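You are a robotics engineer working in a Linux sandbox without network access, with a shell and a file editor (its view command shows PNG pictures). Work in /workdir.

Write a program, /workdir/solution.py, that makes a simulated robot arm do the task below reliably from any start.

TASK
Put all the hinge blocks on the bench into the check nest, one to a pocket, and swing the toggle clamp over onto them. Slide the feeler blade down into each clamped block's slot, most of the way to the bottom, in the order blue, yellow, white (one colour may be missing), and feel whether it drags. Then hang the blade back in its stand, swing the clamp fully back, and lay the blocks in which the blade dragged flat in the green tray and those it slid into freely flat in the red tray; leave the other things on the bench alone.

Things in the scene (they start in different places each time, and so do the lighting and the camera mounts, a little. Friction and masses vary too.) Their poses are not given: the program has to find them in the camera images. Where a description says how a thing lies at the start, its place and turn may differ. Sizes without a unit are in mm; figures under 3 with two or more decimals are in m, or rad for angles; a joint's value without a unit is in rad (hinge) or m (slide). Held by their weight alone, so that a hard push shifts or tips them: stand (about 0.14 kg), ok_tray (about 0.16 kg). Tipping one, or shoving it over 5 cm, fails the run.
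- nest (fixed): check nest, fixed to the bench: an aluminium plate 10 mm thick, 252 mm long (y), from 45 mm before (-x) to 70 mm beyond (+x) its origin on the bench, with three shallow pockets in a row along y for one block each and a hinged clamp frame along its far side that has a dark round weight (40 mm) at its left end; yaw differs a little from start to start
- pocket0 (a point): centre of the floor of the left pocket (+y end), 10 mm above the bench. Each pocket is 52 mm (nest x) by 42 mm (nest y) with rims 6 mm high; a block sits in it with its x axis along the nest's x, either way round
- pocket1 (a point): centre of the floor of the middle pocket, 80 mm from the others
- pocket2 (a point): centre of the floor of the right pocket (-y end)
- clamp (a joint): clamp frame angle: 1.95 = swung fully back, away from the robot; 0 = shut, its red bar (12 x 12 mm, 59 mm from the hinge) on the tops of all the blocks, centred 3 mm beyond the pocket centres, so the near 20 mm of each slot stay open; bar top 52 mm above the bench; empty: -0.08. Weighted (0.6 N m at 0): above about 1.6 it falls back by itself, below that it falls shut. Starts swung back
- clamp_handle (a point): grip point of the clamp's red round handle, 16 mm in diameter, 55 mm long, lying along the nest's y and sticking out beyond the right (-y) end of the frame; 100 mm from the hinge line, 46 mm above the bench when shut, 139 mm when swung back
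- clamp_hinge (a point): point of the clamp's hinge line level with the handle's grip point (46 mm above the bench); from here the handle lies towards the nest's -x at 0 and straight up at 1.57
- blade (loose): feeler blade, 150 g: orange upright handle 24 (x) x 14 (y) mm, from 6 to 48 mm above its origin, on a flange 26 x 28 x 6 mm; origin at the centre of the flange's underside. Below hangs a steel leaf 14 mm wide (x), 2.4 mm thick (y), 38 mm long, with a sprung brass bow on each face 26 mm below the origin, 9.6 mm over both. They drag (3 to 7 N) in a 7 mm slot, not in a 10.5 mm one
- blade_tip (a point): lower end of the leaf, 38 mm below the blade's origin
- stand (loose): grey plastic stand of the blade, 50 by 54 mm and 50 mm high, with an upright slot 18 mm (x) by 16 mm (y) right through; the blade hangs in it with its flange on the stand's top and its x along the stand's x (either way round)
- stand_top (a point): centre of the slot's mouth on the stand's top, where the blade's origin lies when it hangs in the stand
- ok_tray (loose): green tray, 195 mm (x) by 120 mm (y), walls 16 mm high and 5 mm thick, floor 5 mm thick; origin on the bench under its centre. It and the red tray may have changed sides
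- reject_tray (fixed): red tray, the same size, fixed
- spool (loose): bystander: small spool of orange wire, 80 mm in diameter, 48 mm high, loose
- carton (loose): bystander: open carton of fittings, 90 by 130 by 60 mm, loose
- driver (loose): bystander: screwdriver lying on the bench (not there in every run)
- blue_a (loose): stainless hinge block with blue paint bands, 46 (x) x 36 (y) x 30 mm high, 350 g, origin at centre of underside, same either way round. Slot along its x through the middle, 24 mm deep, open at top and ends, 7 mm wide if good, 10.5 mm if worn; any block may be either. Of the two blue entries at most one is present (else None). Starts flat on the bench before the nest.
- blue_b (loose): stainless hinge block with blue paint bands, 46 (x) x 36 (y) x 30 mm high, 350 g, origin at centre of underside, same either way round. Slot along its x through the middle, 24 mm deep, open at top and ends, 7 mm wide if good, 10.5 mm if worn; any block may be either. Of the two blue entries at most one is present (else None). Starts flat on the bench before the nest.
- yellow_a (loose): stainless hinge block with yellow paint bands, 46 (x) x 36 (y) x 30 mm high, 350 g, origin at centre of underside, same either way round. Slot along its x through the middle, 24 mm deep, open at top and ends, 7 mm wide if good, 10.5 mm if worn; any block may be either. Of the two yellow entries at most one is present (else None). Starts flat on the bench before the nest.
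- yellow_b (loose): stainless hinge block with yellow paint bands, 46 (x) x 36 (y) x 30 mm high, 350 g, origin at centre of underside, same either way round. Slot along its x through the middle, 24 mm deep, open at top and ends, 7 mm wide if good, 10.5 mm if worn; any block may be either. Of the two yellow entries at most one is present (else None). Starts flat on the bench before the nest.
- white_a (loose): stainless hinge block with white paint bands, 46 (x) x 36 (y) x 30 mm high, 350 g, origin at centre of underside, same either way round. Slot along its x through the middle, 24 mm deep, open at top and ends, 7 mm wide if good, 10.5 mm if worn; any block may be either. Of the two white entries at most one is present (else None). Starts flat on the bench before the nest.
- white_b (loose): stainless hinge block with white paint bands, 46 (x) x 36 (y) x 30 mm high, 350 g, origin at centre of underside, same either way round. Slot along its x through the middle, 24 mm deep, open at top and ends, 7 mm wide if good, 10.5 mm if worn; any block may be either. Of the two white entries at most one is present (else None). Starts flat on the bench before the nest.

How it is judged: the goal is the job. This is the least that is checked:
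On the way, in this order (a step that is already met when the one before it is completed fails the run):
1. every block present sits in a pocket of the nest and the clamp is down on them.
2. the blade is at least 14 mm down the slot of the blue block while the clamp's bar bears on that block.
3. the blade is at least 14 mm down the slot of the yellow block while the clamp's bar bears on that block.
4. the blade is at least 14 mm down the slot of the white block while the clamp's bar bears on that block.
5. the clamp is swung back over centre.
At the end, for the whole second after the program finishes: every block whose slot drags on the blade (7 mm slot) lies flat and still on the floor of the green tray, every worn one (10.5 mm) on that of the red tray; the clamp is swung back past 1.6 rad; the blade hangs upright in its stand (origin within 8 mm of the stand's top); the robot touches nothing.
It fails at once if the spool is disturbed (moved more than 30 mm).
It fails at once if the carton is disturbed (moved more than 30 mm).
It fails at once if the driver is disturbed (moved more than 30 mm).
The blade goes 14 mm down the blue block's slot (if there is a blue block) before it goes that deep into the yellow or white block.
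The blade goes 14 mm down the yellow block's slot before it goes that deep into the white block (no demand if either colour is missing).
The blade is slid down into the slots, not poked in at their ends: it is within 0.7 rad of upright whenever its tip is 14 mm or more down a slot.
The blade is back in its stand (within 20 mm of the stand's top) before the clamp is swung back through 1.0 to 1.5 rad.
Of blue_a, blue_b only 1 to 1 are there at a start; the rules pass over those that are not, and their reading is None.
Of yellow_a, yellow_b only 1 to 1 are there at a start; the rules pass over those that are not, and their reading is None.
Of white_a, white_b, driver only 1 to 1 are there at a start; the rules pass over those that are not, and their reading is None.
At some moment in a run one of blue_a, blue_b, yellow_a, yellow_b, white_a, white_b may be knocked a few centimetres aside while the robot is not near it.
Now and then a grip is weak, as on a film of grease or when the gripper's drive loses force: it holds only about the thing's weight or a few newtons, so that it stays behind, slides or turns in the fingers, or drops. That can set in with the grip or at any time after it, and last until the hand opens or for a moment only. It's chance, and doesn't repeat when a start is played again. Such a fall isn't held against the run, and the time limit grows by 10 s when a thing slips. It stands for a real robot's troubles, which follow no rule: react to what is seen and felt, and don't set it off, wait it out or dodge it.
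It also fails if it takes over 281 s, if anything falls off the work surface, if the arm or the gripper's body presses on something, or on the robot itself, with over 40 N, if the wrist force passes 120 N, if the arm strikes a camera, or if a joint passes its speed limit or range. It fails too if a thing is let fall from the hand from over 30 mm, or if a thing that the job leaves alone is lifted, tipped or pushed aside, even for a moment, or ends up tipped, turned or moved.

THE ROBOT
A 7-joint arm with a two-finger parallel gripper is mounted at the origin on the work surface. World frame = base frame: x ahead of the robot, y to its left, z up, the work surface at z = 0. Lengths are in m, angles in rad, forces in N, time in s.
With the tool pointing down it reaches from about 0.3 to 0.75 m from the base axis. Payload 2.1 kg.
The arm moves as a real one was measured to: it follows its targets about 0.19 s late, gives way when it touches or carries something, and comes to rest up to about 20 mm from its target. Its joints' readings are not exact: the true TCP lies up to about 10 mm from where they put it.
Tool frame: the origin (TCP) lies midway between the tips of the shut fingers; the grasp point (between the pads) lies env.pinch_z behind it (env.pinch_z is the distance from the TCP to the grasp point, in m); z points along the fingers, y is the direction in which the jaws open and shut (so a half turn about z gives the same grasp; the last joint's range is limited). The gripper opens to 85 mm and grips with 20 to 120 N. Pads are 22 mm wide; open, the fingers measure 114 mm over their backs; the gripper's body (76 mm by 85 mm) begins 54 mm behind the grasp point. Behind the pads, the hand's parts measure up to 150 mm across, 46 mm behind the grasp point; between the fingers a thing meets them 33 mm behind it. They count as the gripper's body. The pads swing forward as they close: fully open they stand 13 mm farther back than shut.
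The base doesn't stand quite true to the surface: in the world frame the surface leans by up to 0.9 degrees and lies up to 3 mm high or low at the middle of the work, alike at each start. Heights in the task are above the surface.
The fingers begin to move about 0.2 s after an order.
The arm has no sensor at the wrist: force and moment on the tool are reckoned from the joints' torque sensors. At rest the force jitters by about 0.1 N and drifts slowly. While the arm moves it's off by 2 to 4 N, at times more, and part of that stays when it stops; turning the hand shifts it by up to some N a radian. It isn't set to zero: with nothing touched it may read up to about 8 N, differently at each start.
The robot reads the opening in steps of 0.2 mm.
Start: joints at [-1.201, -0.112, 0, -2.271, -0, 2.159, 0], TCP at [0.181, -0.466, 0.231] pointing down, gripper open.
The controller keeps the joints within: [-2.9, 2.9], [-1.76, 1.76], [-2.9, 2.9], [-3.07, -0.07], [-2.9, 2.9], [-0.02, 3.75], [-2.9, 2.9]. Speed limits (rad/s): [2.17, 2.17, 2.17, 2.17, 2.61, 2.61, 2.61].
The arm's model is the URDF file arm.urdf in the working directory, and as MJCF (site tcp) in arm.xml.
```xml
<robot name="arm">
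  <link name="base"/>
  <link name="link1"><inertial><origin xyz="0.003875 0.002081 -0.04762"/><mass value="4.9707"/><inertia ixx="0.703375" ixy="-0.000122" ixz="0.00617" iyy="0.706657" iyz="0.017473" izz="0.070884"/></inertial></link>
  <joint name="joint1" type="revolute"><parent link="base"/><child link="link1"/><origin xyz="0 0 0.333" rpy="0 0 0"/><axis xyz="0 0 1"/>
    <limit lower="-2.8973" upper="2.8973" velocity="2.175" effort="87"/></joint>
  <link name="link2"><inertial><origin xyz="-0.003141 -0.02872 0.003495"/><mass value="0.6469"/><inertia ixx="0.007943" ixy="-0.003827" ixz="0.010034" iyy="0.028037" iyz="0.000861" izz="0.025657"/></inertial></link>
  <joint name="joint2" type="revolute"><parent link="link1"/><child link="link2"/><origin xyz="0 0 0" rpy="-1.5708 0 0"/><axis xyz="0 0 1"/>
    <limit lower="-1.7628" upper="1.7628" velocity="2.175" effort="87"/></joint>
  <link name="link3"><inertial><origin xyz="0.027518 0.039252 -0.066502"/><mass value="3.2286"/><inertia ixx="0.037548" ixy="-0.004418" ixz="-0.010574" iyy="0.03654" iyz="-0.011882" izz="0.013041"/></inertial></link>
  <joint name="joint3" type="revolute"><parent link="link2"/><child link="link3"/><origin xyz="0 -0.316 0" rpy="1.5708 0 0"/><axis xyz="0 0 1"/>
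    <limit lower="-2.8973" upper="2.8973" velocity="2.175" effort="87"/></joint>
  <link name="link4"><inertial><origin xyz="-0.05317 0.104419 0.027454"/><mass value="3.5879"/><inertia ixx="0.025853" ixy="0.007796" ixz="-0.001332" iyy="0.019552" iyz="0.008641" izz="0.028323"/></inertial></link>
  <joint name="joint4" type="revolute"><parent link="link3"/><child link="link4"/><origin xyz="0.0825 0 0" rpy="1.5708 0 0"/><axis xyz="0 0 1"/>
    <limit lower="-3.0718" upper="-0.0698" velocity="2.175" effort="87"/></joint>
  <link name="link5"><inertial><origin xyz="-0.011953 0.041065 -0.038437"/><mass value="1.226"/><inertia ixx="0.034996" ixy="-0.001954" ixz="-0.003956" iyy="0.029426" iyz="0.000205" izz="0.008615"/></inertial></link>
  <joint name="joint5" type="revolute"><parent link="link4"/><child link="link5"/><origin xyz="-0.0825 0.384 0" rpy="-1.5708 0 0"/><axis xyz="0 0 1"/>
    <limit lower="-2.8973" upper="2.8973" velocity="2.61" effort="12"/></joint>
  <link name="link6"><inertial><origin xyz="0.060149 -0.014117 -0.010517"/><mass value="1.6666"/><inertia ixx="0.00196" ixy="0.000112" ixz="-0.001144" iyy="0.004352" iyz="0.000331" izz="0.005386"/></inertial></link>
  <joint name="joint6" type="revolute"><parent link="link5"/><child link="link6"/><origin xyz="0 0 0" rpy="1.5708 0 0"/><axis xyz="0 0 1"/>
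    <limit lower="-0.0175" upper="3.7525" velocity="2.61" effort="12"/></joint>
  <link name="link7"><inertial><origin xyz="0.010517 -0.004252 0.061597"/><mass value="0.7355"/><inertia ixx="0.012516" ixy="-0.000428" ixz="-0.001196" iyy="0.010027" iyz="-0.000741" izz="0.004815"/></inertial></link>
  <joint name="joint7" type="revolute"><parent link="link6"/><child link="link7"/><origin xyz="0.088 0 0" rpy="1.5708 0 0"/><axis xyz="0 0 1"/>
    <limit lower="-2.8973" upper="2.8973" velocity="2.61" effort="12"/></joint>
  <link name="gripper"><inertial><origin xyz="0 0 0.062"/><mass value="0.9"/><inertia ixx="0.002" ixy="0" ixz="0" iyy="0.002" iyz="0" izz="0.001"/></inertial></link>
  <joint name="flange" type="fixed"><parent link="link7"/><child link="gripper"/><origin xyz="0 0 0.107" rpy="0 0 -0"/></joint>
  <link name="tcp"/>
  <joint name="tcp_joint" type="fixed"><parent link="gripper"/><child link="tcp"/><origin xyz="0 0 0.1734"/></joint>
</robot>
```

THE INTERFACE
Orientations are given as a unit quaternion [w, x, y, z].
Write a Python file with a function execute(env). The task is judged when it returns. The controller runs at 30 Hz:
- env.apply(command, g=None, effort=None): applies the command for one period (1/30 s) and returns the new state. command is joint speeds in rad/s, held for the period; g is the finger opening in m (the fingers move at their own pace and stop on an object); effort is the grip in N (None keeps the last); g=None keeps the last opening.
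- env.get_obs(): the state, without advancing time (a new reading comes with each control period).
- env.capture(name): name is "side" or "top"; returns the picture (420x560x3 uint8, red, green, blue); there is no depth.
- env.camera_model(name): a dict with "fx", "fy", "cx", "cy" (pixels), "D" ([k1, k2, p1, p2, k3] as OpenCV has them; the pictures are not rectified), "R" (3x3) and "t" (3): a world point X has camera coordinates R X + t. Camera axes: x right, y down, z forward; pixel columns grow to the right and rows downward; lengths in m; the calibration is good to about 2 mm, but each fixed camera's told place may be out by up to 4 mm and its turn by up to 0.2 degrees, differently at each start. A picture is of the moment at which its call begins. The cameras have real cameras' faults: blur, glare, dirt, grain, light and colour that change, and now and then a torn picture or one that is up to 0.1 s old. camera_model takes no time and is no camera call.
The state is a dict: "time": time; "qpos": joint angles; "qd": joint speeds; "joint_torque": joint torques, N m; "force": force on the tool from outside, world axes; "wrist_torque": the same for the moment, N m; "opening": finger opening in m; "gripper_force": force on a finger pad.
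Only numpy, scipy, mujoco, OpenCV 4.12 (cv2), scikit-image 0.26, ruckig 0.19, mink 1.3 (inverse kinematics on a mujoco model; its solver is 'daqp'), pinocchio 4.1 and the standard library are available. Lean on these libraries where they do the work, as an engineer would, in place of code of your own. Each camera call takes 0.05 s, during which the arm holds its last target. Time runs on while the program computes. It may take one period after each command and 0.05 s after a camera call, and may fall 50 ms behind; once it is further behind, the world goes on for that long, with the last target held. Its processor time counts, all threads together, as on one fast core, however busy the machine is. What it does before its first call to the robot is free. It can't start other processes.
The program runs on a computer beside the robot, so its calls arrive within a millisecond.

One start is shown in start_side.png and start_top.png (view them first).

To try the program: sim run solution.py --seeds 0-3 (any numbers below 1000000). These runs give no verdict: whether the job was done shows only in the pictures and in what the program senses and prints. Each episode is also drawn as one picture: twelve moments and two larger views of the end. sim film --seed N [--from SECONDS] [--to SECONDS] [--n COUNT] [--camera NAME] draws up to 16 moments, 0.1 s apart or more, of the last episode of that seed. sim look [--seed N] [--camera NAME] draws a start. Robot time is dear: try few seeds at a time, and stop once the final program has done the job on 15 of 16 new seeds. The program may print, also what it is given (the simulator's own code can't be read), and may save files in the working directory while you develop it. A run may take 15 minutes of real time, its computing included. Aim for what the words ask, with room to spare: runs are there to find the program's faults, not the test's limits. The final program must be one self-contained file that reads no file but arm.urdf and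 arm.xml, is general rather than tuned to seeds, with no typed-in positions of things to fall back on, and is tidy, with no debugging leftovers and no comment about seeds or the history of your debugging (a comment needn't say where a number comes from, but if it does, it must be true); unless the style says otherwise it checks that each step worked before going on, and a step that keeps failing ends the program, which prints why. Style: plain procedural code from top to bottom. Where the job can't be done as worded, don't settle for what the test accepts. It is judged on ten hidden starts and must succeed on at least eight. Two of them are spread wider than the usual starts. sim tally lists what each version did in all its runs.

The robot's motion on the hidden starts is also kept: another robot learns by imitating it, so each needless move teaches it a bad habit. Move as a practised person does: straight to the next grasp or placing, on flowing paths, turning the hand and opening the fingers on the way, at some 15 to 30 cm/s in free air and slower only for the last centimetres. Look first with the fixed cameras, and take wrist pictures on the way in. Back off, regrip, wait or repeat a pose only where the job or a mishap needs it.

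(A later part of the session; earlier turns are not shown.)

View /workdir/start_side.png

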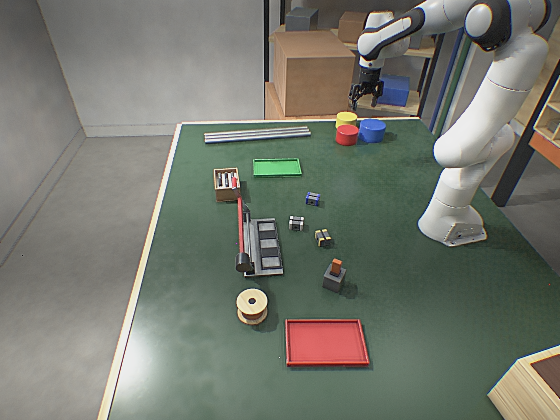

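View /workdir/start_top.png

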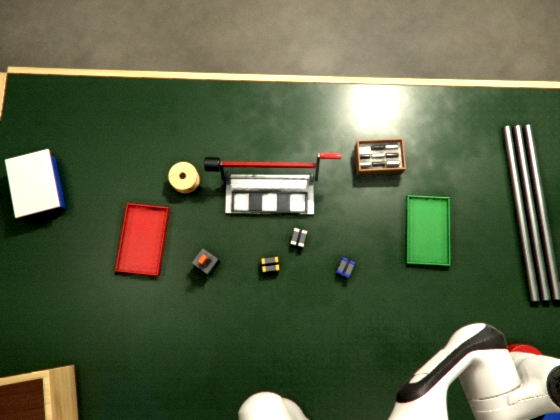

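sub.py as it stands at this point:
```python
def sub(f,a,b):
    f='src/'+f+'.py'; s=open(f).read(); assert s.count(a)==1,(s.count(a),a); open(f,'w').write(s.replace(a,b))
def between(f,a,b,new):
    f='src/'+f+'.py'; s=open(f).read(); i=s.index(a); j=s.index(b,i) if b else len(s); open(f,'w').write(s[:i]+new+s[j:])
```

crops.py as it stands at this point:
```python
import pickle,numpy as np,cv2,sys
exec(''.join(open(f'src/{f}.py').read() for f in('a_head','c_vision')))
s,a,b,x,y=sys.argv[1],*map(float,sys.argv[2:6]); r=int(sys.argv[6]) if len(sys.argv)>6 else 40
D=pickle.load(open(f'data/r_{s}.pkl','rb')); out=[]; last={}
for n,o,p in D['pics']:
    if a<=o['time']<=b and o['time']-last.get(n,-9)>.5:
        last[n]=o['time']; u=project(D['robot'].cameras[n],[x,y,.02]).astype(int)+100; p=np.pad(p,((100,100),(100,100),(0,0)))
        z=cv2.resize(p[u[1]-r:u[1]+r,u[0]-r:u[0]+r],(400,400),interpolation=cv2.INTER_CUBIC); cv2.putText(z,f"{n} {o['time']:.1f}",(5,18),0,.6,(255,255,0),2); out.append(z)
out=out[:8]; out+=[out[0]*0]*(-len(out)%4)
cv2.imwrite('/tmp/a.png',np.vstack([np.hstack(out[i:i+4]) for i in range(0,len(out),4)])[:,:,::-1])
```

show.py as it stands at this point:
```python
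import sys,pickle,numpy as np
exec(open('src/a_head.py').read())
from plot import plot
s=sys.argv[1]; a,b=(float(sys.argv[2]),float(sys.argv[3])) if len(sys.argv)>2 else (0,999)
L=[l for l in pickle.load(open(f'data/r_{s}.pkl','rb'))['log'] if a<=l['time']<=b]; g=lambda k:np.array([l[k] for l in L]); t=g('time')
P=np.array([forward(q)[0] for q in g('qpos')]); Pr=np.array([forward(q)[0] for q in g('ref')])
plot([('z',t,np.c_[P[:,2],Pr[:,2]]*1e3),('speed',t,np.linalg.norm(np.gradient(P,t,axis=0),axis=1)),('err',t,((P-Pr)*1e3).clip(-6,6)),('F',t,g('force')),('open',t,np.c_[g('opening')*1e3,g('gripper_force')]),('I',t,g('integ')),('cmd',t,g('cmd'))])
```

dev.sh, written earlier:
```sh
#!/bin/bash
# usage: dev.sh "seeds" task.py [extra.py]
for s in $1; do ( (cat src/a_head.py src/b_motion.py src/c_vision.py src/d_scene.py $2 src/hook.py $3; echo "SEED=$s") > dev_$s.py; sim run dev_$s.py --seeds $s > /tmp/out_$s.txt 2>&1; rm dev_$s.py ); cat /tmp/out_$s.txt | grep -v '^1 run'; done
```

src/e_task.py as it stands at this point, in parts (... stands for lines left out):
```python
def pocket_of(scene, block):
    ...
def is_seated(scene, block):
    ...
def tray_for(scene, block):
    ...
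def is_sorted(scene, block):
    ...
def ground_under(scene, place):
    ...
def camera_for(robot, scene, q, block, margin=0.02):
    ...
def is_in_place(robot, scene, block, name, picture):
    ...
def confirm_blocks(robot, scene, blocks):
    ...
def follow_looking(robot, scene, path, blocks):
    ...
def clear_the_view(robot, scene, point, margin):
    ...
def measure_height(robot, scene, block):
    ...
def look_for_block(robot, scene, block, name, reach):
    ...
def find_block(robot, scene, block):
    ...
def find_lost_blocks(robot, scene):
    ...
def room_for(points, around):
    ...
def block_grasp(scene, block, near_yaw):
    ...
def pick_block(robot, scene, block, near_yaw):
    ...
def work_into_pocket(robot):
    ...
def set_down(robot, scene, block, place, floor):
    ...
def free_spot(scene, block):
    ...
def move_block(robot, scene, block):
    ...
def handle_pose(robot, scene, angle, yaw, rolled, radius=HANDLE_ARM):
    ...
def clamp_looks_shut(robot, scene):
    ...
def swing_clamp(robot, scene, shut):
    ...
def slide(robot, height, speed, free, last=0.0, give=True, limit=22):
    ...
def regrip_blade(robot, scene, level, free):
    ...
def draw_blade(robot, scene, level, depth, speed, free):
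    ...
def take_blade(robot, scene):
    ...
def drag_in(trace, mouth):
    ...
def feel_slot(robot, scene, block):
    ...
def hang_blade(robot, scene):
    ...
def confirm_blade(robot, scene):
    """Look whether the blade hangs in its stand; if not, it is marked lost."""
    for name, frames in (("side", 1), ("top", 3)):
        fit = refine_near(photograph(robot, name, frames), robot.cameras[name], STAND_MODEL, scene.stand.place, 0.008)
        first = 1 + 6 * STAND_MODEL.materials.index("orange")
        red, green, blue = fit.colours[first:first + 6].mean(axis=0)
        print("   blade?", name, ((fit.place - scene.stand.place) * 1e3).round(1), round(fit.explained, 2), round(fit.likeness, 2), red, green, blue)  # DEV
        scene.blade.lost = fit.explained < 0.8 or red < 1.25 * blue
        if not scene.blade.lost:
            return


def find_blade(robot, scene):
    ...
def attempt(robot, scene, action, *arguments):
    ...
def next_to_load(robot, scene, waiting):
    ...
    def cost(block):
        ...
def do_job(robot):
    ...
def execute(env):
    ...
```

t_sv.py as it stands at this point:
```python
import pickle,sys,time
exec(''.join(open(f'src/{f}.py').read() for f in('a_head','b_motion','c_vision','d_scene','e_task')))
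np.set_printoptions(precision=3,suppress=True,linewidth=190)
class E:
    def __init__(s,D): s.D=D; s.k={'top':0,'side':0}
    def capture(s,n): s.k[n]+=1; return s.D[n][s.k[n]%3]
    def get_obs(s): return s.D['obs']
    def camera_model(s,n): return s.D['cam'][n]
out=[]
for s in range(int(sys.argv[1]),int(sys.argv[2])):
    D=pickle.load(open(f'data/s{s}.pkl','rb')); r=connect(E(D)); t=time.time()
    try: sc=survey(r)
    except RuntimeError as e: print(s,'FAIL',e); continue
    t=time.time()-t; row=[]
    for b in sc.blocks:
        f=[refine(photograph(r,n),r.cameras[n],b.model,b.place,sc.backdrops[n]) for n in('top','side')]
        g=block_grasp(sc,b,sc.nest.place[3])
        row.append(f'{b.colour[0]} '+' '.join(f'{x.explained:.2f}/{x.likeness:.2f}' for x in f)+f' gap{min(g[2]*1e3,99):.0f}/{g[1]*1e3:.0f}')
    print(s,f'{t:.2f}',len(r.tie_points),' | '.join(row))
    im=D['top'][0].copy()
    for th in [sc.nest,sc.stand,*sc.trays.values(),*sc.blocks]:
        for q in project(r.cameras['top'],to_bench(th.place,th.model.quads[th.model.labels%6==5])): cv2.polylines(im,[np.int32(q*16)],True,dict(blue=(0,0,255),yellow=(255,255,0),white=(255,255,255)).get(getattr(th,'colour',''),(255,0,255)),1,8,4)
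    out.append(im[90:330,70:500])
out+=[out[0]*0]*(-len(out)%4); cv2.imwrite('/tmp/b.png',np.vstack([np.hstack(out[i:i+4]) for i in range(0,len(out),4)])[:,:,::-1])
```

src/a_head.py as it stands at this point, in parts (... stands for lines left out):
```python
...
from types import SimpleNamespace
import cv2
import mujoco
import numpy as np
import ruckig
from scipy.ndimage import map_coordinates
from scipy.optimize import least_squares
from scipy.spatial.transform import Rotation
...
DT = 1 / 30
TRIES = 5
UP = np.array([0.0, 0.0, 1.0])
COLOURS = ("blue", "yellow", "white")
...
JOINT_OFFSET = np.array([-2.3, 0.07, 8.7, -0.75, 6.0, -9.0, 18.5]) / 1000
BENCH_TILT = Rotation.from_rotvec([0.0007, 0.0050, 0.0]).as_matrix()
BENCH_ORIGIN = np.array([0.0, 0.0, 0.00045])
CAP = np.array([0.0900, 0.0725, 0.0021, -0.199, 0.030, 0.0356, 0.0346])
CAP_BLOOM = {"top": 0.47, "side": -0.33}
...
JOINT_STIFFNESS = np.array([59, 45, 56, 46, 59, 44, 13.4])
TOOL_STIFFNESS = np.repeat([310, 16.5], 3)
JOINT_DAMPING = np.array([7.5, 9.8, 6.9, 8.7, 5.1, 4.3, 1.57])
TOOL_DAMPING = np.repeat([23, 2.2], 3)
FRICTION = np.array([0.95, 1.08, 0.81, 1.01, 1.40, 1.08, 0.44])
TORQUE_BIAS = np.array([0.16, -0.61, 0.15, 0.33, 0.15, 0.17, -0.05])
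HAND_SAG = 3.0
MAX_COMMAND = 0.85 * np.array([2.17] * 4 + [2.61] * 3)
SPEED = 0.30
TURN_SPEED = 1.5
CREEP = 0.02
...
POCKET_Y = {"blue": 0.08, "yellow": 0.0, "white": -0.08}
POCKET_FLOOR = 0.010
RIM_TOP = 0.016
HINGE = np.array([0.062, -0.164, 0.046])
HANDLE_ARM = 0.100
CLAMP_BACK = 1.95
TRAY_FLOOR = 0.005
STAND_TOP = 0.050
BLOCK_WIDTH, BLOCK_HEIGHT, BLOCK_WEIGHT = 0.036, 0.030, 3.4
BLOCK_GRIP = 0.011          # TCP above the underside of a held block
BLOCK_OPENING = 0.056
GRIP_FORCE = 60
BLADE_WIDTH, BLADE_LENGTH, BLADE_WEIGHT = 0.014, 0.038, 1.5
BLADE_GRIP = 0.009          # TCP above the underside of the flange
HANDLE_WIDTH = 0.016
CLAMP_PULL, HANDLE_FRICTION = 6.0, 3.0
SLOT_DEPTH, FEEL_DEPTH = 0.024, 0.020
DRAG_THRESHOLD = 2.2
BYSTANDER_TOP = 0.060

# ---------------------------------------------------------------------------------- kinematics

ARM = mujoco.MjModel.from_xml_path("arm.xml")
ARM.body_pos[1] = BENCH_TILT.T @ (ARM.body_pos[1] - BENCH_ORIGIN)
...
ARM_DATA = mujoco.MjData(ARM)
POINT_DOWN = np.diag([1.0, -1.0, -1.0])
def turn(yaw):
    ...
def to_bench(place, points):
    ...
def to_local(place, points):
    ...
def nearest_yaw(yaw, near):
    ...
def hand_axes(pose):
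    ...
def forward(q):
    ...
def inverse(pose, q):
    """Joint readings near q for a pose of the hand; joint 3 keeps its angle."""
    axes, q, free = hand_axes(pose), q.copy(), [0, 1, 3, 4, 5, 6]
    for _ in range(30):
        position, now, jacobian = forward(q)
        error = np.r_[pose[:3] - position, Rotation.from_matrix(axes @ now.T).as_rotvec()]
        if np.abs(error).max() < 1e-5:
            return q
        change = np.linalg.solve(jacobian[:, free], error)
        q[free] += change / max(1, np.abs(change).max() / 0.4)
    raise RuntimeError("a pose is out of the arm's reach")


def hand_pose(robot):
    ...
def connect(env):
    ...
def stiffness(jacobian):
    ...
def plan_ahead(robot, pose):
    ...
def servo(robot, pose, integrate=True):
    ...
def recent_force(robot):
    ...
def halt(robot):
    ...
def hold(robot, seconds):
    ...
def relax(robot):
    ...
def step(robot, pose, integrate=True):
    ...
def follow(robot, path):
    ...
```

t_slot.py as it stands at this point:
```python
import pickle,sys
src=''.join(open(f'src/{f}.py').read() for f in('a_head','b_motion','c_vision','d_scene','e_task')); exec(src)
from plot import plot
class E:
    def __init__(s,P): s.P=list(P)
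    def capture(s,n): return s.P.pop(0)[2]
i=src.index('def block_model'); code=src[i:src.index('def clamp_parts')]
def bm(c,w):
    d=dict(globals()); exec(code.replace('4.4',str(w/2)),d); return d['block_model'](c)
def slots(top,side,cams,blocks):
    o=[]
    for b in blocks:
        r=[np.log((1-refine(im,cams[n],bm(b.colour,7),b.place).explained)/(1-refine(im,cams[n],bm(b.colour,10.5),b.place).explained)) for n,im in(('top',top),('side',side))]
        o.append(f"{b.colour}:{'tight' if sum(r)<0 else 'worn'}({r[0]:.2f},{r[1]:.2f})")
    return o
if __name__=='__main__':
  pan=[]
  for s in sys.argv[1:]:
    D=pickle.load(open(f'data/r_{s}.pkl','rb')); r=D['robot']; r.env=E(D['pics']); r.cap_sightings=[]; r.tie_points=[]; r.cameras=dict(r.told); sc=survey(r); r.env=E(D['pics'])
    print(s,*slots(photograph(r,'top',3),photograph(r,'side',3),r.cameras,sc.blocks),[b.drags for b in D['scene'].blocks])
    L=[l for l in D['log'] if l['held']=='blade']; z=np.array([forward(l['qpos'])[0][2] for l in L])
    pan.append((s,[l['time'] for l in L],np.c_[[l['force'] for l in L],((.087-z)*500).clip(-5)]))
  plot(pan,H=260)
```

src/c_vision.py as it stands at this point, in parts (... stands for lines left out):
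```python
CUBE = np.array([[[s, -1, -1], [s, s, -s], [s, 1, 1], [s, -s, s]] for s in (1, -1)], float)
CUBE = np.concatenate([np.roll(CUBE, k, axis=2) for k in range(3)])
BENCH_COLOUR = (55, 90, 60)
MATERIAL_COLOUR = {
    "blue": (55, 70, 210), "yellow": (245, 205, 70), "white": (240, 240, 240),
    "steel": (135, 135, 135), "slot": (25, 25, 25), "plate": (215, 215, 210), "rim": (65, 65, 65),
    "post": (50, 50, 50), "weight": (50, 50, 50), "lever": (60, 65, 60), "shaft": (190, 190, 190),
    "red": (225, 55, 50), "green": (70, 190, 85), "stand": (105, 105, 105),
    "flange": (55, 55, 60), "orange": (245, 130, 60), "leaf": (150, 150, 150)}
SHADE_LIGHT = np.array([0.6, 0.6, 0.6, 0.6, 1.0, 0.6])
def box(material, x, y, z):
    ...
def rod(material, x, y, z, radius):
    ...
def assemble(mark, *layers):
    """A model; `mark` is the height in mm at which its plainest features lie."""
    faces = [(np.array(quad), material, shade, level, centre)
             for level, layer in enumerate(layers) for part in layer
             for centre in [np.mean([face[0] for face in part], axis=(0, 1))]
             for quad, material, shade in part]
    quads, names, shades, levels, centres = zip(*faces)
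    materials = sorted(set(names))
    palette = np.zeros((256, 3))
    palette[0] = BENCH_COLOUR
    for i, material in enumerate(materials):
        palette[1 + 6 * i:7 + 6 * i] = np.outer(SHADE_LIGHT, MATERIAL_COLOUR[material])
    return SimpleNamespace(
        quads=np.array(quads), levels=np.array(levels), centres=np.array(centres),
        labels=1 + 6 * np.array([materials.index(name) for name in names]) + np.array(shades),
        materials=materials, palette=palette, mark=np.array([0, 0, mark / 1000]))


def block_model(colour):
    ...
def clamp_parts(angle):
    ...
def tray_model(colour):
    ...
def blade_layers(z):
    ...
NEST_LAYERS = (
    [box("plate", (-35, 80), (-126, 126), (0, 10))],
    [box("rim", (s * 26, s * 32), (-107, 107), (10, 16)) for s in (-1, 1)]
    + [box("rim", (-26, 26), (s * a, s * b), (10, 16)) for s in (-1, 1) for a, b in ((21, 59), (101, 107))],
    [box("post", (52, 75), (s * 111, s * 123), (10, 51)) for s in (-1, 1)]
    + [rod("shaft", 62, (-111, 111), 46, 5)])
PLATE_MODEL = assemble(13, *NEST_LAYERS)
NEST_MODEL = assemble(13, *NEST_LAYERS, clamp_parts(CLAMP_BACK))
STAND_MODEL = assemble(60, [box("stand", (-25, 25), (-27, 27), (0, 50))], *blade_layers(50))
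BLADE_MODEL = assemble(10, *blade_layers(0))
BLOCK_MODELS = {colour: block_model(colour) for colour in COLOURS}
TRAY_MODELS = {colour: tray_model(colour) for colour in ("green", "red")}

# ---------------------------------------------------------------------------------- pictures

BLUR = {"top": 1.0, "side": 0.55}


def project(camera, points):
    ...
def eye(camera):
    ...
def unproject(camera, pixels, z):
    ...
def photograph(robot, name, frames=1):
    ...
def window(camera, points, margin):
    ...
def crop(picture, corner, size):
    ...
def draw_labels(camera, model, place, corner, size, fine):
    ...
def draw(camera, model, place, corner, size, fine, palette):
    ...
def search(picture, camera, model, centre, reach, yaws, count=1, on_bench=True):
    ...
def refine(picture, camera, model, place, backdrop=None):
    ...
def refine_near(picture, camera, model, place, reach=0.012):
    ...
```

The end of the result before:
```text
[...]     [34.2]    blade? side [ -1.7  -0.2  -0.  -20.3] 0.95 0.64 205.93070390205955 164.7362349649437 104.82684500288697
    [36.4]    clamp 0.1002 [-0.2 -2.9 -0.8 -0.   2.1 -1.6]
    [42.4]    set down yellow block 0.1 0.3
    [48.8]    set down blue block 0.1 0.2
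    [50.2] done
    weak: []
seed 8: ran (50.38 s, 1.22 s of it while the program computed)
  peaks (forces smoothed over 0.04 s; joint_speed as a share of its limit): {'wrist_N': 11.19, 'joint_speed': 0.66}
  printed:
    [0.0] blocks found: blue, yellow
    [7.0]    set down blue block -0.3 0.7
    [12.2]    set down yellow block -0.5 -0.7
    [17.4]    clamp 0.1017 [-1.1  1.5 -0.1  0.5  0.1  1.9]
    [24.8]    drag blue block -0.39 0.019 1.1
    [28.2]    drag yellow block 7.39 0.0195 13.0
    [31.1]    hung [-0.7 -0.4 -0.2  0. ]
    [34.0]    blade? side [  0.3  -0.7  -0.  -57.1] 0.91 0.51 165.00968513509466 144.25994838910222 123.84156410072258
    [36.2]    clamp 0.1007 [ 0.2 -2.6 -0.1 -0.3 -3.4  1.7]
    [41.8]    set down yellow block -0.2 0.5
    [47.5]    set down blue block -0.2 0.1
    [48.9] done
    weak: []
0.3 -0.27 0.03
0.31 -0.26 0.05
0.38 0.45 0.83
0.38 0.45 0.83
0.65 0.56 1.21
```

```bash
cd /workdir; python3 - <<'E'
from sub import *
sub('e_task','fit.explained < 0.8 or red < 1.25 * blue','fit.explained < 0.75 or red - green < 8')
E
cat > mkfault.py <<'E'
import sys
# mkfault "name:nth_grip:delay[:dur],..."  opens the fingers briefly
print('''
_F=%r; _S=dict(n={},last=None,t0=0,until=-1,w=0)
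def fault(e,g,effort):
    r=_G['robot']; t=r.obs['time']; h=r.held.name.split()[-1] if r.held else None
    if h!=_S['last']:
        _S['last']=h; _S['t0']=t
        if h: _S['n'][h]=_S['n'].get(h,0)+1
    for f in list(_F):
        if h==f[0] and _S['n'][h]==int(f[1]) and t-_S['t0']>float(f[2]):
            _F.remove(f); _S['until']=t+(float(f[3]) if len(f)>3 else .3); _S['w']=r.held.width+.001; print('FAULT',f,r.pose.round(3))
    return (_S['w'] if t<_S['until'] else g),effort
'''%[x.split(':') for x in sys.argv[1].split(',')])
E
F(){ python3 mkfault.py $2 > /tmp/f.py; ./dev.sh $1 src/e_task.py /tmp/f.py | grep -v 'in place\|redness\|the blade [ds]\|peaks\|printed' | cut -c1-220; }
F 7 block:1:0.9,handle:1:0.9,blade:1:1.1; F 8 block:2:1.0,blade:1:4.9; F 6 block:1:1.0,blade:1:3.9 ; F 4 handle:2:0.7,block:3:1.4,block:5:1.2
```

```text
seed 7: ran (65.33 s, 1.11 s of it while the program computed)
    [0.0] blocks found: blue, yellow
    [5.5] FAULT ['block', '1', '0.9'] [ 0.513  0.002  0.068 -0.45   0.     0.   ]
    [6.3] the blue block slipped out of the fingers
    [9.1]    find top [([0.534, 0.04, 0.014, 2.382], 0.94, 0.91), ([0.542, 0.106, 0.014, 0.055], -0.77, 0.65), ([0.574, -0.003, 0.014, 1.444], -2.06, 0.65), ([0.579, 0.081, 0.014, 1.518], -2.4, 0.64)]
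    [9.1]    height 1.6 0.9
    [13.5]    set down blue block -2.4 0.7
    [18.1]    set down yellow block -0.5 -0.1
    [22.2] FAULT ['handle', '1', '0.9'] [ 0.535 -0.16   0.103  1.508  0.     0.   ]
    [23.0] the clamp handle slipped out of the fingers
    [27.7] taking a fresh grip on the blade
    [33.7]    drag blue block 6.34 0.0187 11.2
    [37.2]    drag yellow block 7.72 0.0191 12.8
    [39.3]    hung [-0.6 -0.2 32.5  0. ]
    [41.5]    hung [-0.3  0.1 -0.2  0. ]
    [44.4]    blade? side [-0.9  0.3 -0.  -7.9] 0.94 0.64 209.00076162876448 170.15887638757613 109.44763609195665
    [46.7]    clamp 0.1002 [-0.3 -2.9 -0.8 -0.2  2.  -1.4]
    [52.7]    set down yellow block 0.1 0.2
    [57.5] the grip on the blue block was weak
    [62.5]    set down blue block 0.4 0.1
    [63.9] done
    weak: [(5.8, 'blue block', 0), (22.4, 'clamp handle', 2), (27.7, 'blade', 25), (56.2, 'blue block', 38)]
seed 7 drawn, picture: /workdir/pics/film_50_7.png
seed 8: ran (60.67 s, 1.18 s of it while the program computed)
    [0.0] blocks found: blue, yellow
    [6.9]    set down blue block -0.3 0.7
    [10.8] FAULT ['block', '2', '1.0'] [ 0.524 -0.026  0.091 -0.337  0.     0.   ]
    [11.6] the yellow block slipped out of the fingers
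    [14.4]    find top [([0.557, -0.053, 0.01, -0.127], 0.87, 0.79), ([0.589, -0.13, 0.014, 1.643], -2.1, 0.64), ([0.56, -0.087, 0.014, 0.06], 0.63, 0.19)]
    [14.4]    height 2.8 0.86
    [18.3]    set down yellow block 2.5 -0.2
    [23.4]    clamp 0.1017 [-1.1  1.5 -0.2  0.3  0.3  2. ]
    [30.8]    drag blue block 1.51 0.0196 2.4
    [31.7] FAULT ['blade', '1', '4.9'] [ 0.547 -0.052  0.121  0.069  0.     0.   ]
    [33.5] taking a fresh grip on the blade
    [35.4]    drag yellow block nan 0.0034 22.2
    [35.4] the blade's stroke in the yellow block was cut short
    [38.5]    drag yellow block 6.65 0.0186 11.0
    [41.4]    hung [-0.8 -0.3  0.1  0. ]
    [44.3]    blade? side [  0.3  -0.8  -0.  -54.3] 0.91 0.51 164.91523404874837 143.7183690360625 123.8733854346436
    [46.5]    clamp 0.1007 [ 0.2 -2.5 -0.  -0.2 -3.5  1.6]
    [52.1]    set down yellow block -0.2 0.6
    [57.8]    set down blue block -0.1 0.1
    [59.2] done
    weak: [(11.1, 'yellow block', 0), (31.9, 'blade', 0)]
seed 8 drawn, picture: /workdir/pics/film_51_8.png
seed 6: stopped at 79.38 s: the program stopped with an error, or used up its computing time (79.38 s, 2.89 s of it while the program computed)
    Traceback (most recent call last):
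      File "/workdir/dev_6.py", line 1474, in execute
        pickle.dump(dict(log=e.log,pics=e.pics[:90],notes=e.notes,robot=r,scene=_G.get('scene'),cam={n:env.camera_model(n) for n in('top','side')}),open(f'data/r_{SEED}.pkl','wb'))
        ~~~~~~~~~~~^^^^^^^^^^^^^^^^^^^^^^^^^^^^^^^^^^^^^^^^^^^^^^^^^^^^^^^^^^^^^^^^^^^^^^^^^^^^^^^^^^^^^^^^^^^^^^^^^^^^^^^^^^^^^^^^^^^^^^^^^^^^^^^^^^^^^^^^^^^^^^^^^^^^^^^^^^^^^^^^^
    OSError: [Errno 27] File too large
    [0.0] blocks found: blue, yellow
    [6.0] FAULT ['block', '1', '1.0'] [ 0.589 -0.054  0.068  0.375  0.     0.   ]
    [6.8] the blue block slipped out of the fingers
    [9.6]    find top [([0.604, 0.069, 0.014, 0.007], 0.07, 0.75), ([0.633, -0.033, 0.014, 1.565], -1.53, 0.68), ([0.635, 0.044, 0.014, 1.533], -0.5, 0.7), ([0.557, -0.007, -0.0, 0.104], 0.93, 0.67)]
    [9.6]    height 4.9 0.55
    [12.8]    find top [([0.604, 0.069, 0.014, 0.01], -0.01, 0.74), ([0.633, -0.034, 0.014, 1.556], -1.15, 0.68), ([0.635, 0.043, 0.014, 1.529], -0.08, 0.74), ([0.557, -0.007, -0.0, 0.105], 0.92, 0.68)]
    [12.8]    height 4.6 0.58
    [16.0]    find top [([0.635, 0.044, 0.014, 1.532], -0.24, 0.72), ([0.598, 0.068, 0.014, 0.032], 0.02, 0.74), ([0.633, -0.035, 0.014, 1.551], -1.59, 0.69), ([0.557, -0.007, -0.0, 0.106], 0.93, 0.7)]
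    [16.0]    height 5.0 0.57
    [19.1]    find top [([0.604, 0.068, 0.014, 0.014], -0.03, 0.75), ([0.635, 0.043, 0.014, 1.528], -0.12, 0.74), ([0.633, -0.034, 0.014, 1.555], -0.67, 0.68), ([0.557, -0.007, -0.0, 0.097], 0.92, 0.67)]
    [19.1]    height 4.7 0.54
    [22.3]    find top [([0.564, 0.037, -0.0, 0.022], 0.85, 0.73), ([0.635, 0.044, 0.014, 1.542], -0.11, 0.7), ([0.606, 0.069, 0.014, 0.011], 0.01, 0.74), ([0.633, -0.034, 0.014, 1.557], -1.25, 0.67)]
    [22.3]    height 4.2 0.49
    [23.8] the blue block does not stay where it is put
    [26.2]    find top [([0.614, 0.068, 0.014, -0.029], -0.67, 0.72), ([0.565, 0.038, -0.0, -0.017], 0.9, 0.67), ([0.633, -0.035, 0.014, 1.566], -3.01, 0.76), ([0.635, 0.044, 0.014, 1.556], -1.01, 0.72)]
    [26.2]    height 4.6 0.61
    [29.7]    find top [([0.615, 0.067, 0.014, -0.033], -0.3, 0.7), ([0.636, 0.045, 0.014, 1.566], -1.03, 0.71), ([0.565, 0.038, -0.0, -0.026], 0.91, 0.68), ([0.633, -0.035, 0.014, 1.562], -2.97, 0.68)]
    [29.7]    height 4.6 0.62
    [33.3]    find top [([0.615, 0.068, 0.014, -0.026], -0.51, 0.71), ([0.635, 0.044, 0.014, 1.558], -1.99, 0.71), ([0.633, -0.035, 0.014, 1.562], -2.06, 0.68), ([0.565, 0.038, -0.0, -0.003], 0.92, 0.67)]
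    [33.3]    height 4.6 0.62
    [36.8]    find top [([0.615, 0.068, 0.014, -0.024], -0.69, 0.7), ([0.565, 0.038, -0.0, -0.003], 0.9, 0.67), ([0.635, 0.045, 0.014, 1.557], -0.81, 0.7), ([0.633, -0.035, 0.014, 1.561], -2.79, 0.71)]
    [36.8]    height 4.5 0.61
    [40.3]    find top [([0.615, 0.068, 0.014, -0.022], -0.54, 0.72), ([0.635, 0.044, 0.014, 1.549], -0.94, 0.71), ([0.633, -0.035, 0.014, 1.555], -2.64, 0.7), ([0.565, 0.038, -0.0, -0.015], 0.9, 0.65)]
    [40.3]    height 4.2 0.59
    [42.1] the blue block does not stay where it is put
    [44.5]    find top [([0.615, 0.068, 0.014, -0.03], -0.57, 0.71), ([0.636, 0.045, 0.014, 1.556], -1.63, 0.72), ([0.633, -0.035, 0.014, 1.559], -2.38, 0.69), ([0.565, 0.038, -0.0, 0.0], 0.9, 0.68)]
    [44.5]    height 4.3 0.6
    [48.0]    find top [([0.615, 0.068, 0.014, -0.025], -0.68, 0.71), ([0.636, 0.045, 0.014, 1.572], -1.09, 0.71), ([0.565, 0.038, -0.0, 0.002], 0.9, 0.66), ([0.633, -0.035, 0.014, 1.557], -2.85, 0.7)]
    [48.0]    height 4.6 0.63
    [51.6]    find top [([0.615, 0.068, 0.014, -0.024], -0.69, 0.71), ([0.565, 0.038, -0.0, 0.0], 0.9, 0.65), ([0.633, -0.035, 0.014, 1.562], -3.36, 0.7), ([0.635, 0.044, 0.014, 1.557], -0.72, 0.7)]
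    [51.6]    height 4.7 0.64
    [55.1]    find top [([0.614, 0.068, 0.014, -0.028], -0.67, 0.72), ([0.633, -0.035, 0.014, 1.565], -2.34, 0.69), ([0.635, 0.044, 0.014, 1.558], -2.19, 0.71), ([0.565, 0.038, -0.0, 0.004], 0.89, 0.67)]
    [55.1]    height 3.9 0.62
    [58.6]    find top [([0.615, 0.068, 0.014, -0.021], -0.6, 0.71), ([0.565, 0.038, -0.0, -0.0], 0.9, 0.68), ([0.633, -0.035, 0.014, 1.562], -3.28, 0.72), ([0.636, 0.046, 0.014, 1.547], -0.74, 0.7)]
    [58.6]    height 4.1 0.61
    [60.4] the blue block does not stay where it is put
    [62.8]    find top [([0.615, 0.068, 0.014, -0.025], -0.51, 0.71), ([0.565, 0.038, -0.0, 0.002], 0.9, 0.67), ([0.635, 0.045, 0.014, 1.555], -0.69, 0.7), ([0.633, -0.035, 0.014, 1.561], -2.03, 0.71)]
    [62.8]    height 4.1 0.59
    [66.3]    find top [([0.614, 0.068, 0.014, -0.021], -0.79, 0.72), ([0.565, 0.038, -0.0, -0.003], 0.89, 0.67), ([0.635, 0.044, 0.014, 1.546], -0.72, 0.71), ([0.633, -0.035, 0.014, 1.561], -1.91, 0.68)]
    [66.3]    height 4.6 0.62
    [69.8]    find top [([0.615, 0.068, 0.014, -0.025], -0.86, 0.72), ([0.565, 0.038, -0.0, 0.002], 0.9, 0.68), ([0.636, 0.044, 0.014, 1.564], -1.61, 0.72), ([0.633, -0.035, 0.014, 1.557], -1.93, 0.69)]
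    [69.8]    height 4.0 0.62
    [73.4]    find top [([0.614, 0.068, 0.014, -0.03], -0.62, 0.73), ([0.633, -0.035, 0.014, 1.559], -2.64, 0.7), ([0.635, 0.046, 0.014, 1.563], -1.15, 0.7), ([0.565, 0.038, -0.0, -0.008], 0.91, 0.64)]
    [73.4]    height 4.4 0.61
    [76.9]    find top [([0.614, 0.069, 0.014, -0.027], -0.69, 0.71), ([0.565, 0.038, -0.0, -0.0], 0.9, 0.67), ([0.635, 0.044, 0.014, 1.553], -0.95, 0.72), ([0.633, -0.035, 0.014, 1.553], -3.19, 0.7)]
    [76.9]    height 5.2 0.6
    [78.7] the blue block does not stay where it is put
    [79.4] stopped: the blue block does not stay where it is put, 5 times over
seed 6 drawn, picture: /workdir/pics/film_52_6.png
seed 4: ran (56.08 s, 4.02 s of it while the program computed)
    [0.0] blocks found: blue, yellow
    [6.5]    set down yellow block 0.1 0.5
    [11.4]    set down blue block 0.3 0.5
    [16.6]    clamp 0.0995 [ 1.2  0.3 -0.1  0.6  0.9 -3.1]
    [24.7]    drag blue block 1.43 0.02 2.5
    [28.1]    drag yellow block 9.9 0.0195 18.2
    [31.4]    hung [-0.6  0.5 -0.1  0. ]
    [34.6]    blade? side [ -0.4   0.4   0.  -38.3] 0.88 0.76 142.55900042231215 90.46773685016429 59.08574410598721
    [35.9] FAULT ['handle', '2', '0.7'] [ 0.57  -0.264  0.102  1.46   0.     0.   ]
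    [36.8]    clamp 0.1054 [ 2.7 -0.5  4.5  1.8  1.6 -3.7]
    [41.2] FAULT ['block', '3', '1.4'] [0.49 0.18 0.15 0.01 0.   0.  ]
    [42.0] the yellow block slipped out of the fingers
    [44.6]    find top [([0.407, 0.204, -0.0, 1.635], -1.63, 0.21), ([0.461, 0.316, -0.0, 0.013], 0.69, 0.24), ([0.436, 0.315, -0.0, -0.001], 0.74, 0.33), ([0.446, 0.252, -0.0, 0.119], -0.22, 0.13)]
    [47.1]    find top [([0.583, 0.295, -0.0, 0.514], 0.49, 0.11), ([0.209, 0.514, -0.0, 1.445], -0.06, 0.46), ([0.234, 0.267, -0.0, 0.831], 0.29, 0.41), ([0.575, 0.312, -0.0, 0.479], 0.89, 0.21), ([0.571, 0.446, -0.0, 1
    [47.1] the yellow block is nowhere to be seen lying flat
    [48.6]    find top [([0.441, 0.245, -0.0, 0.332], 0.75, 0.5), ([0.406, 0.206, -0.0, 1.624], -0.2, 0.24), ([0.457, 0.311, -0.0, 0.135], 0.87, -0.06), ([0.362, 0.368, -0.0, 1.705], 0.6, 0.03)]
    [48.6]    find top [([0.437, 0.243, -0.0, 0.447], 0.64, 0.48), ([0.407, 0.198, -0.0, 1.688], 0.32, 0.27), ([0.363, 0.366, -0.0, 1.705], 0.54, 0.04), ([0.458, 0.311, -0.0, 0.119], 0.86, -0.05)]
    [48.6]    find top [([0.582, 0.294, -0.0, 0.51], 0.45, 0.18), ([0.261, 0.046, -0.0, 2.715], 0.61, 0.27), ([0.574, 0.313, -0.0, 0.519], 0.83, 0.17), ([0.209, 0.517, -0.0, 1.252], 0.1, 0.25), ([0.57, 0.447, -0.0, 1.813
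    [48.6] the yellow block is nowhere to be seen lying flat
    [50.6]    find top [([0.439, 0.243, -0.0, 0.396], 0.77, 0.46), ([0.363, 0.364, -0.0, 1.712], 0.5, 0.04), ([0.405, 0.206, -0.0, 1.538], 0.16, 0.2), ([0.473, 0.313, -0.0, 0.116], 0.73, -0.12)]
    [50.6]    find top [([0.438, 0.243, -0.0, 0.426], 0.74, 0.47), ([0.405, 0.205, -0.0, 1.581], 0.19, 0.24), ([0.363, 0.364, -0.0, 1.699], 0.5, 0.04), ([0.471, 0.313, -0.0, 0.119], 0.88, -0.08)]
    [50.6]    find top [([0.253, 0.05, -0.0, 2.717], 0.73, 0.38), ([0.582, 0.293, -0.0, 0.512], 0.38, 0.22), ([0.283, 0.139, -0.0, -0.048], 0.46, 0.51), ([0.586, 0.396, -0.0, 1.624], 0.48, -0.02), ([0.543, 0.14, -0.0, 0.
    [50.6] the yellow block is nowhere to be seen lying flat
    [52.7]    find top [([0.362, 0.368, -0.0, 1.702], 0.54, 0.02), ([0.438, 0.244, -0.0, 0.42], 0.65, 0.48), ([0.454, 0.311, -0.0, 0.129], 0.88, -0.07), ([0.405, 0.208, -0.0, 1.585], 0.17, 0.2)]
    [52.7]    find top [([0.437, 0.243, -0.0, 0.462], 0.64, 0.47), ([0.363, 0.367, -0.0, 1.704], 0.53, 0.05), ([0.457, 0.311, -0.0, 0.117], 0.87, -0.07), ([0.405, 0.201, -0.0, 1.661], 0.29, 0.23)]
    [52.7]    find top [([0.249, 0.053, -0.0, 2.71], 0.74, 0.39), ([0.582, 0.293, -0.0, 0.529], 0.38, 0.23), ([0.573, 0.314, -0.0, 0.536], 0.78, 0.11), ([0.571, 0.447, -0.0, 1.818], 0.51, 0.43), ([0.206, 0.51, -0.0, 1.42
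    [52.7] the yellow block is nowhere to be seen lying flat
    [54.7] stopped: the yellow block is nowhere to be seen lying flat, 5 times over
    weak: [(36.1, 'clamp handle', 2), (41.4, 'yellow block', 0)]
seed 4 drawn, picture: /workdir/pics/film_53_4.png
```

```bash
cd /workdir; sed -i 's/pics=e.pics\[:90\],/pics=e.pics[:60]+e.pics[60:][-12:],/' src/hook.py; python3 crops.py 4 44 56 .45 .27 45; python3 -c "
import cv2,numpy as np
a=cv2.imread('pics/film_52_6.png')[675:]; b=cv2.imread('pics/film_53_4.png')[675:]
z=lambda i:cv2.resize(i,(600,600),interpolation=2)
cv2.imwrite('/tmp/b.png',np.vstack([np.hstack([z(a[130:280,230:380]),z(a[170:320,820:970])]),np.hstack([z(b[170:320,130:280]),z(b[230:380,860:1010])])]))"; python3 show.py 8 29 32
```

View /tmp/b.png

View /tmp/p.png

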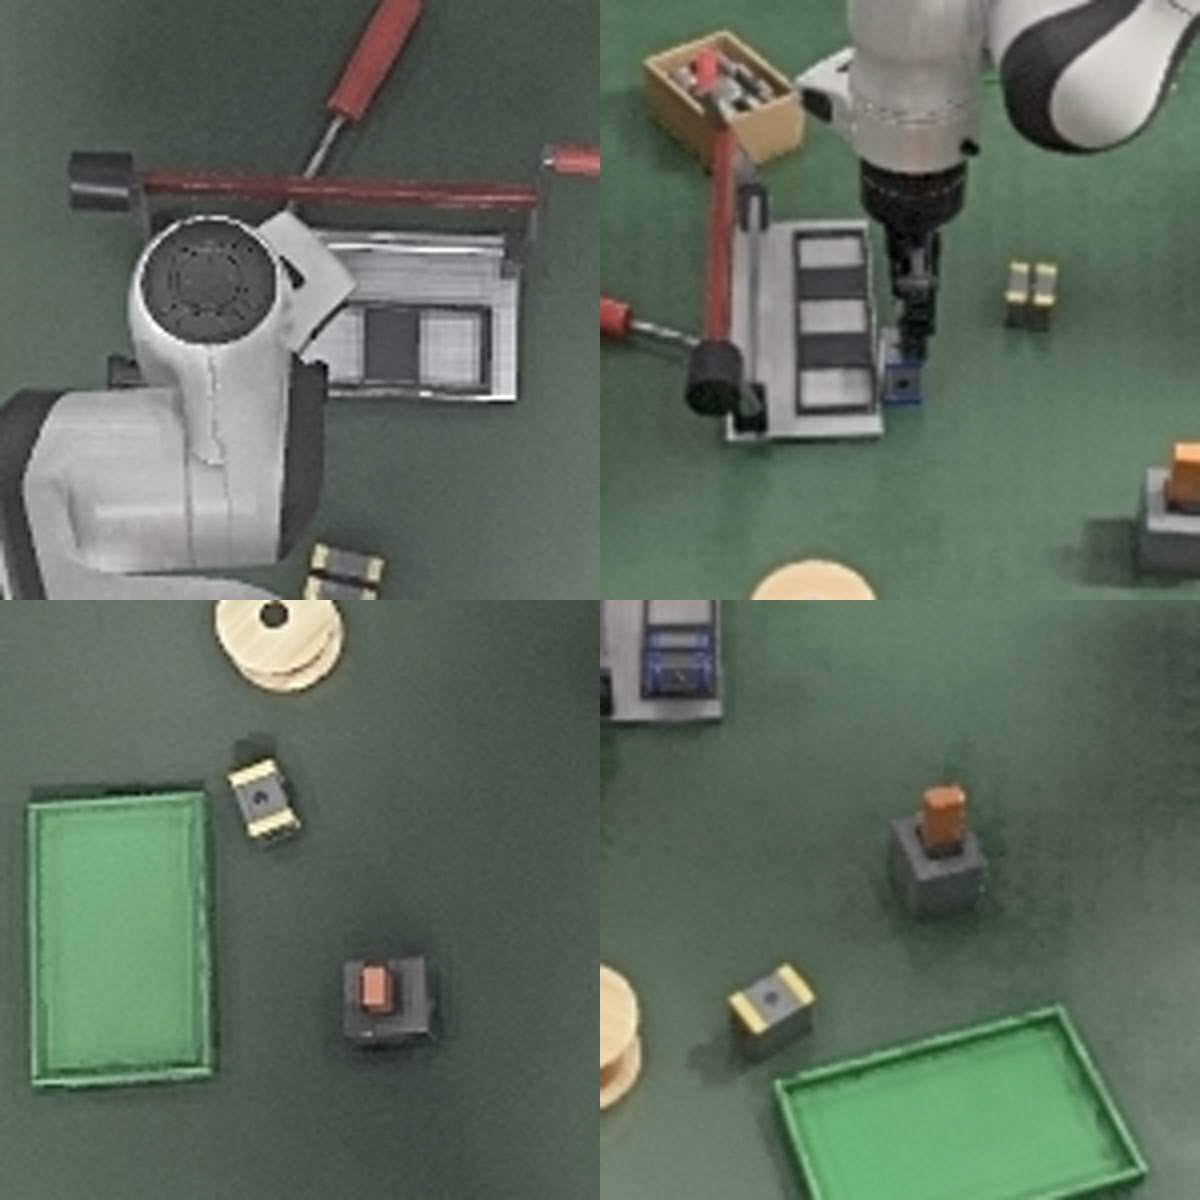

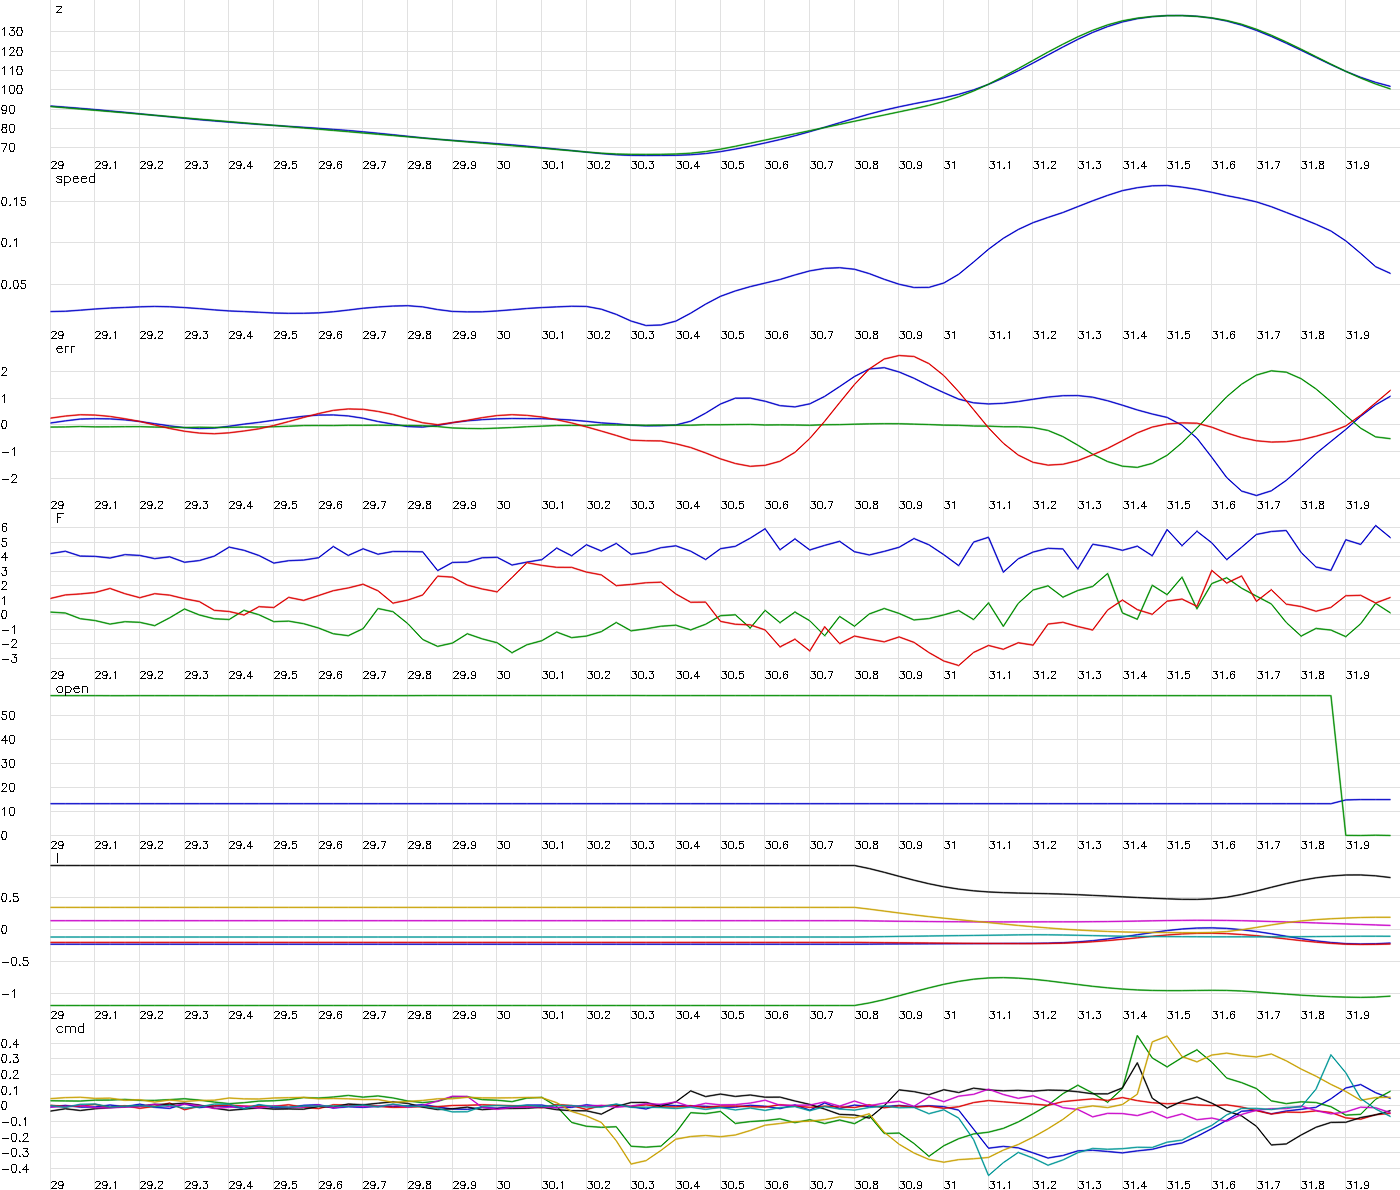

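```bash
cd /workdir; export OMP_NUM_THREADS=1; python3 - <<'E'
from sub import *
sub('a_head','DRAG_THRESHOLD = 2.2','DRAG_THRESHOLD = 2.7')
sub('a_head','''        if np.abs(error).max() < 1e-5:
            return q
''','''        if np.abs(error).max() < 1e-5:
            if np.all((q > ARM.jnt_range[:, 0] + 0.06) & (q < ARM.jnt_range[:, 1] - 0.06)):
                return q
            break
''')
between('c_vision','def block_model','def clamp_parts','''def block_layers(colour):
    cheeks, holes = [], []
    for side, inner, outer in ((1, 3, 2), (-1, 2, 3)):
        for material, x in ((colour, (-23, -13)), ("steel", (-13, 13)), (colour, (13, 23))):
            part = box(material, x, (side * 4.4, side * 18), (0, 30))
            for face, bare in ((0, "steel"), (1, "steel"), (inner, "slot")):
                part[face] = (part[face][0], bare, face)
            cheeks.append(part)
        holes.append([box("slot", (-HR, HR), (side * 17, side * 18), (HZ - HR, HZ + HR))[outer]])
    web = box("steel", (-23, 23), (-4.4, 4.4), (0, 6))
    web[4] = (web[4][0], "slot", 4)
    return [web] + cheeks, holes


def lying_model(layers, middle, tip, spin, width):
    """A thing spun about its upright axis, tipped over towards +x, and laid on the ground with the
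    point `middle` mm up its axis above the origin. `width` is its width across the fingers."""
    lie = Rotation.from_euler("YZ", [tip, spin]).as_matrix()
    parts = [[(np.subtract(quad, UP * middle / 1000) @ lie.T, material) for quad, material, _ in part]
             for layer in layers for part in layer]
    height = -min(quad[:, 2].min() for part in parts for quad, _ in part)
    directions = np.kron(np.eye(3), [[1], [-1]])
    model = assemble(1600 * height, [[
        (quad + height * UP, material, np.argmax(directions @ np.cross(quad[2] - quad[0], quad[3] - quad[1])))
        for quad, material in part] for part in parts])
    model.tip, model.spin, model.width, model.height, model.middle = tip, spin, width, height, middle / 1000
    return model


''')
sub('c_vision','materials=materials, palette=palette, mark=np.array([0, 0, mark / 1000]))','materials=materials, palette=palette, mark=UP * mark / 1000, tip=0.0)')
sub('c_vision','BLOCK_MODELS = {colour: block_model(colour) for colour in COLOURS}\n','''BLOCK_MODELS = {colour: assemble(27, *block_layers(colour)) for colour in COLOURS}
LYING_BLOCKS = {colour: [lying_model(block_layers(colour), 15, *lie) for lie in (
    (np.pi / 2, 0, 0.036), (np.pi / 2, np.pi / 2, 0.046), (np.pi, 0, 0.036))] for colour in COLOURS}
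LYING_BLADES = [lying_model([[box("leaf", (-7, 7), (-1.2, 1.2), (-38, 0))], *blade_layers(0)], 27, *lie)
                for lie in ((np.pi / 2 + 0.02, 0, 0.014), (np.pi / 2 + 0.165, np.pi / 2, 0.024))]
''')
E
cat > t_hole.py <<'E'
import pickle
src=''.join(open(f'src/{f}.py').read() for f in('a_head','b_motion','c_vision','d_scene','e_task')); HR,HZ=3.5,12; exec(src)
exec(open('t_sv.py').read().split('out=[]')[0].split('linewidth=190)')[1])
S=[]
for s in(0,1,3,5,7,10,13,15):
    D=pickle.load(open(f'data/s{s}.pkl','rb')); r=connect(E(D)); sc=survey(r); S+=[(photograph(r,'side',3),r.cameras['side'],b) for b in sc.blocks if abs(np.cos(b.place[3]))>.6]
for HR in(2.5,3.5,4.5):
    print(HR,[round(float(np.mean([np.log(1-refine(p,c,assemble(27,*block_layers(b.colour)),b.place).explained) for p,c,b in S])),2) for HZ in(9,11,13,15,17) if not globals().update(HZ=HZ)])
E
python3 t_hole.py
```

```text
2.5 [-3.04, -3.05, -3.04, -3.04, -3.04]
3.5 [-3.04, -3.04, -3.04, -3.05, -3.04]
4.5 [-3.05, -3.05, -3.05, -3.04, -3.03]
```

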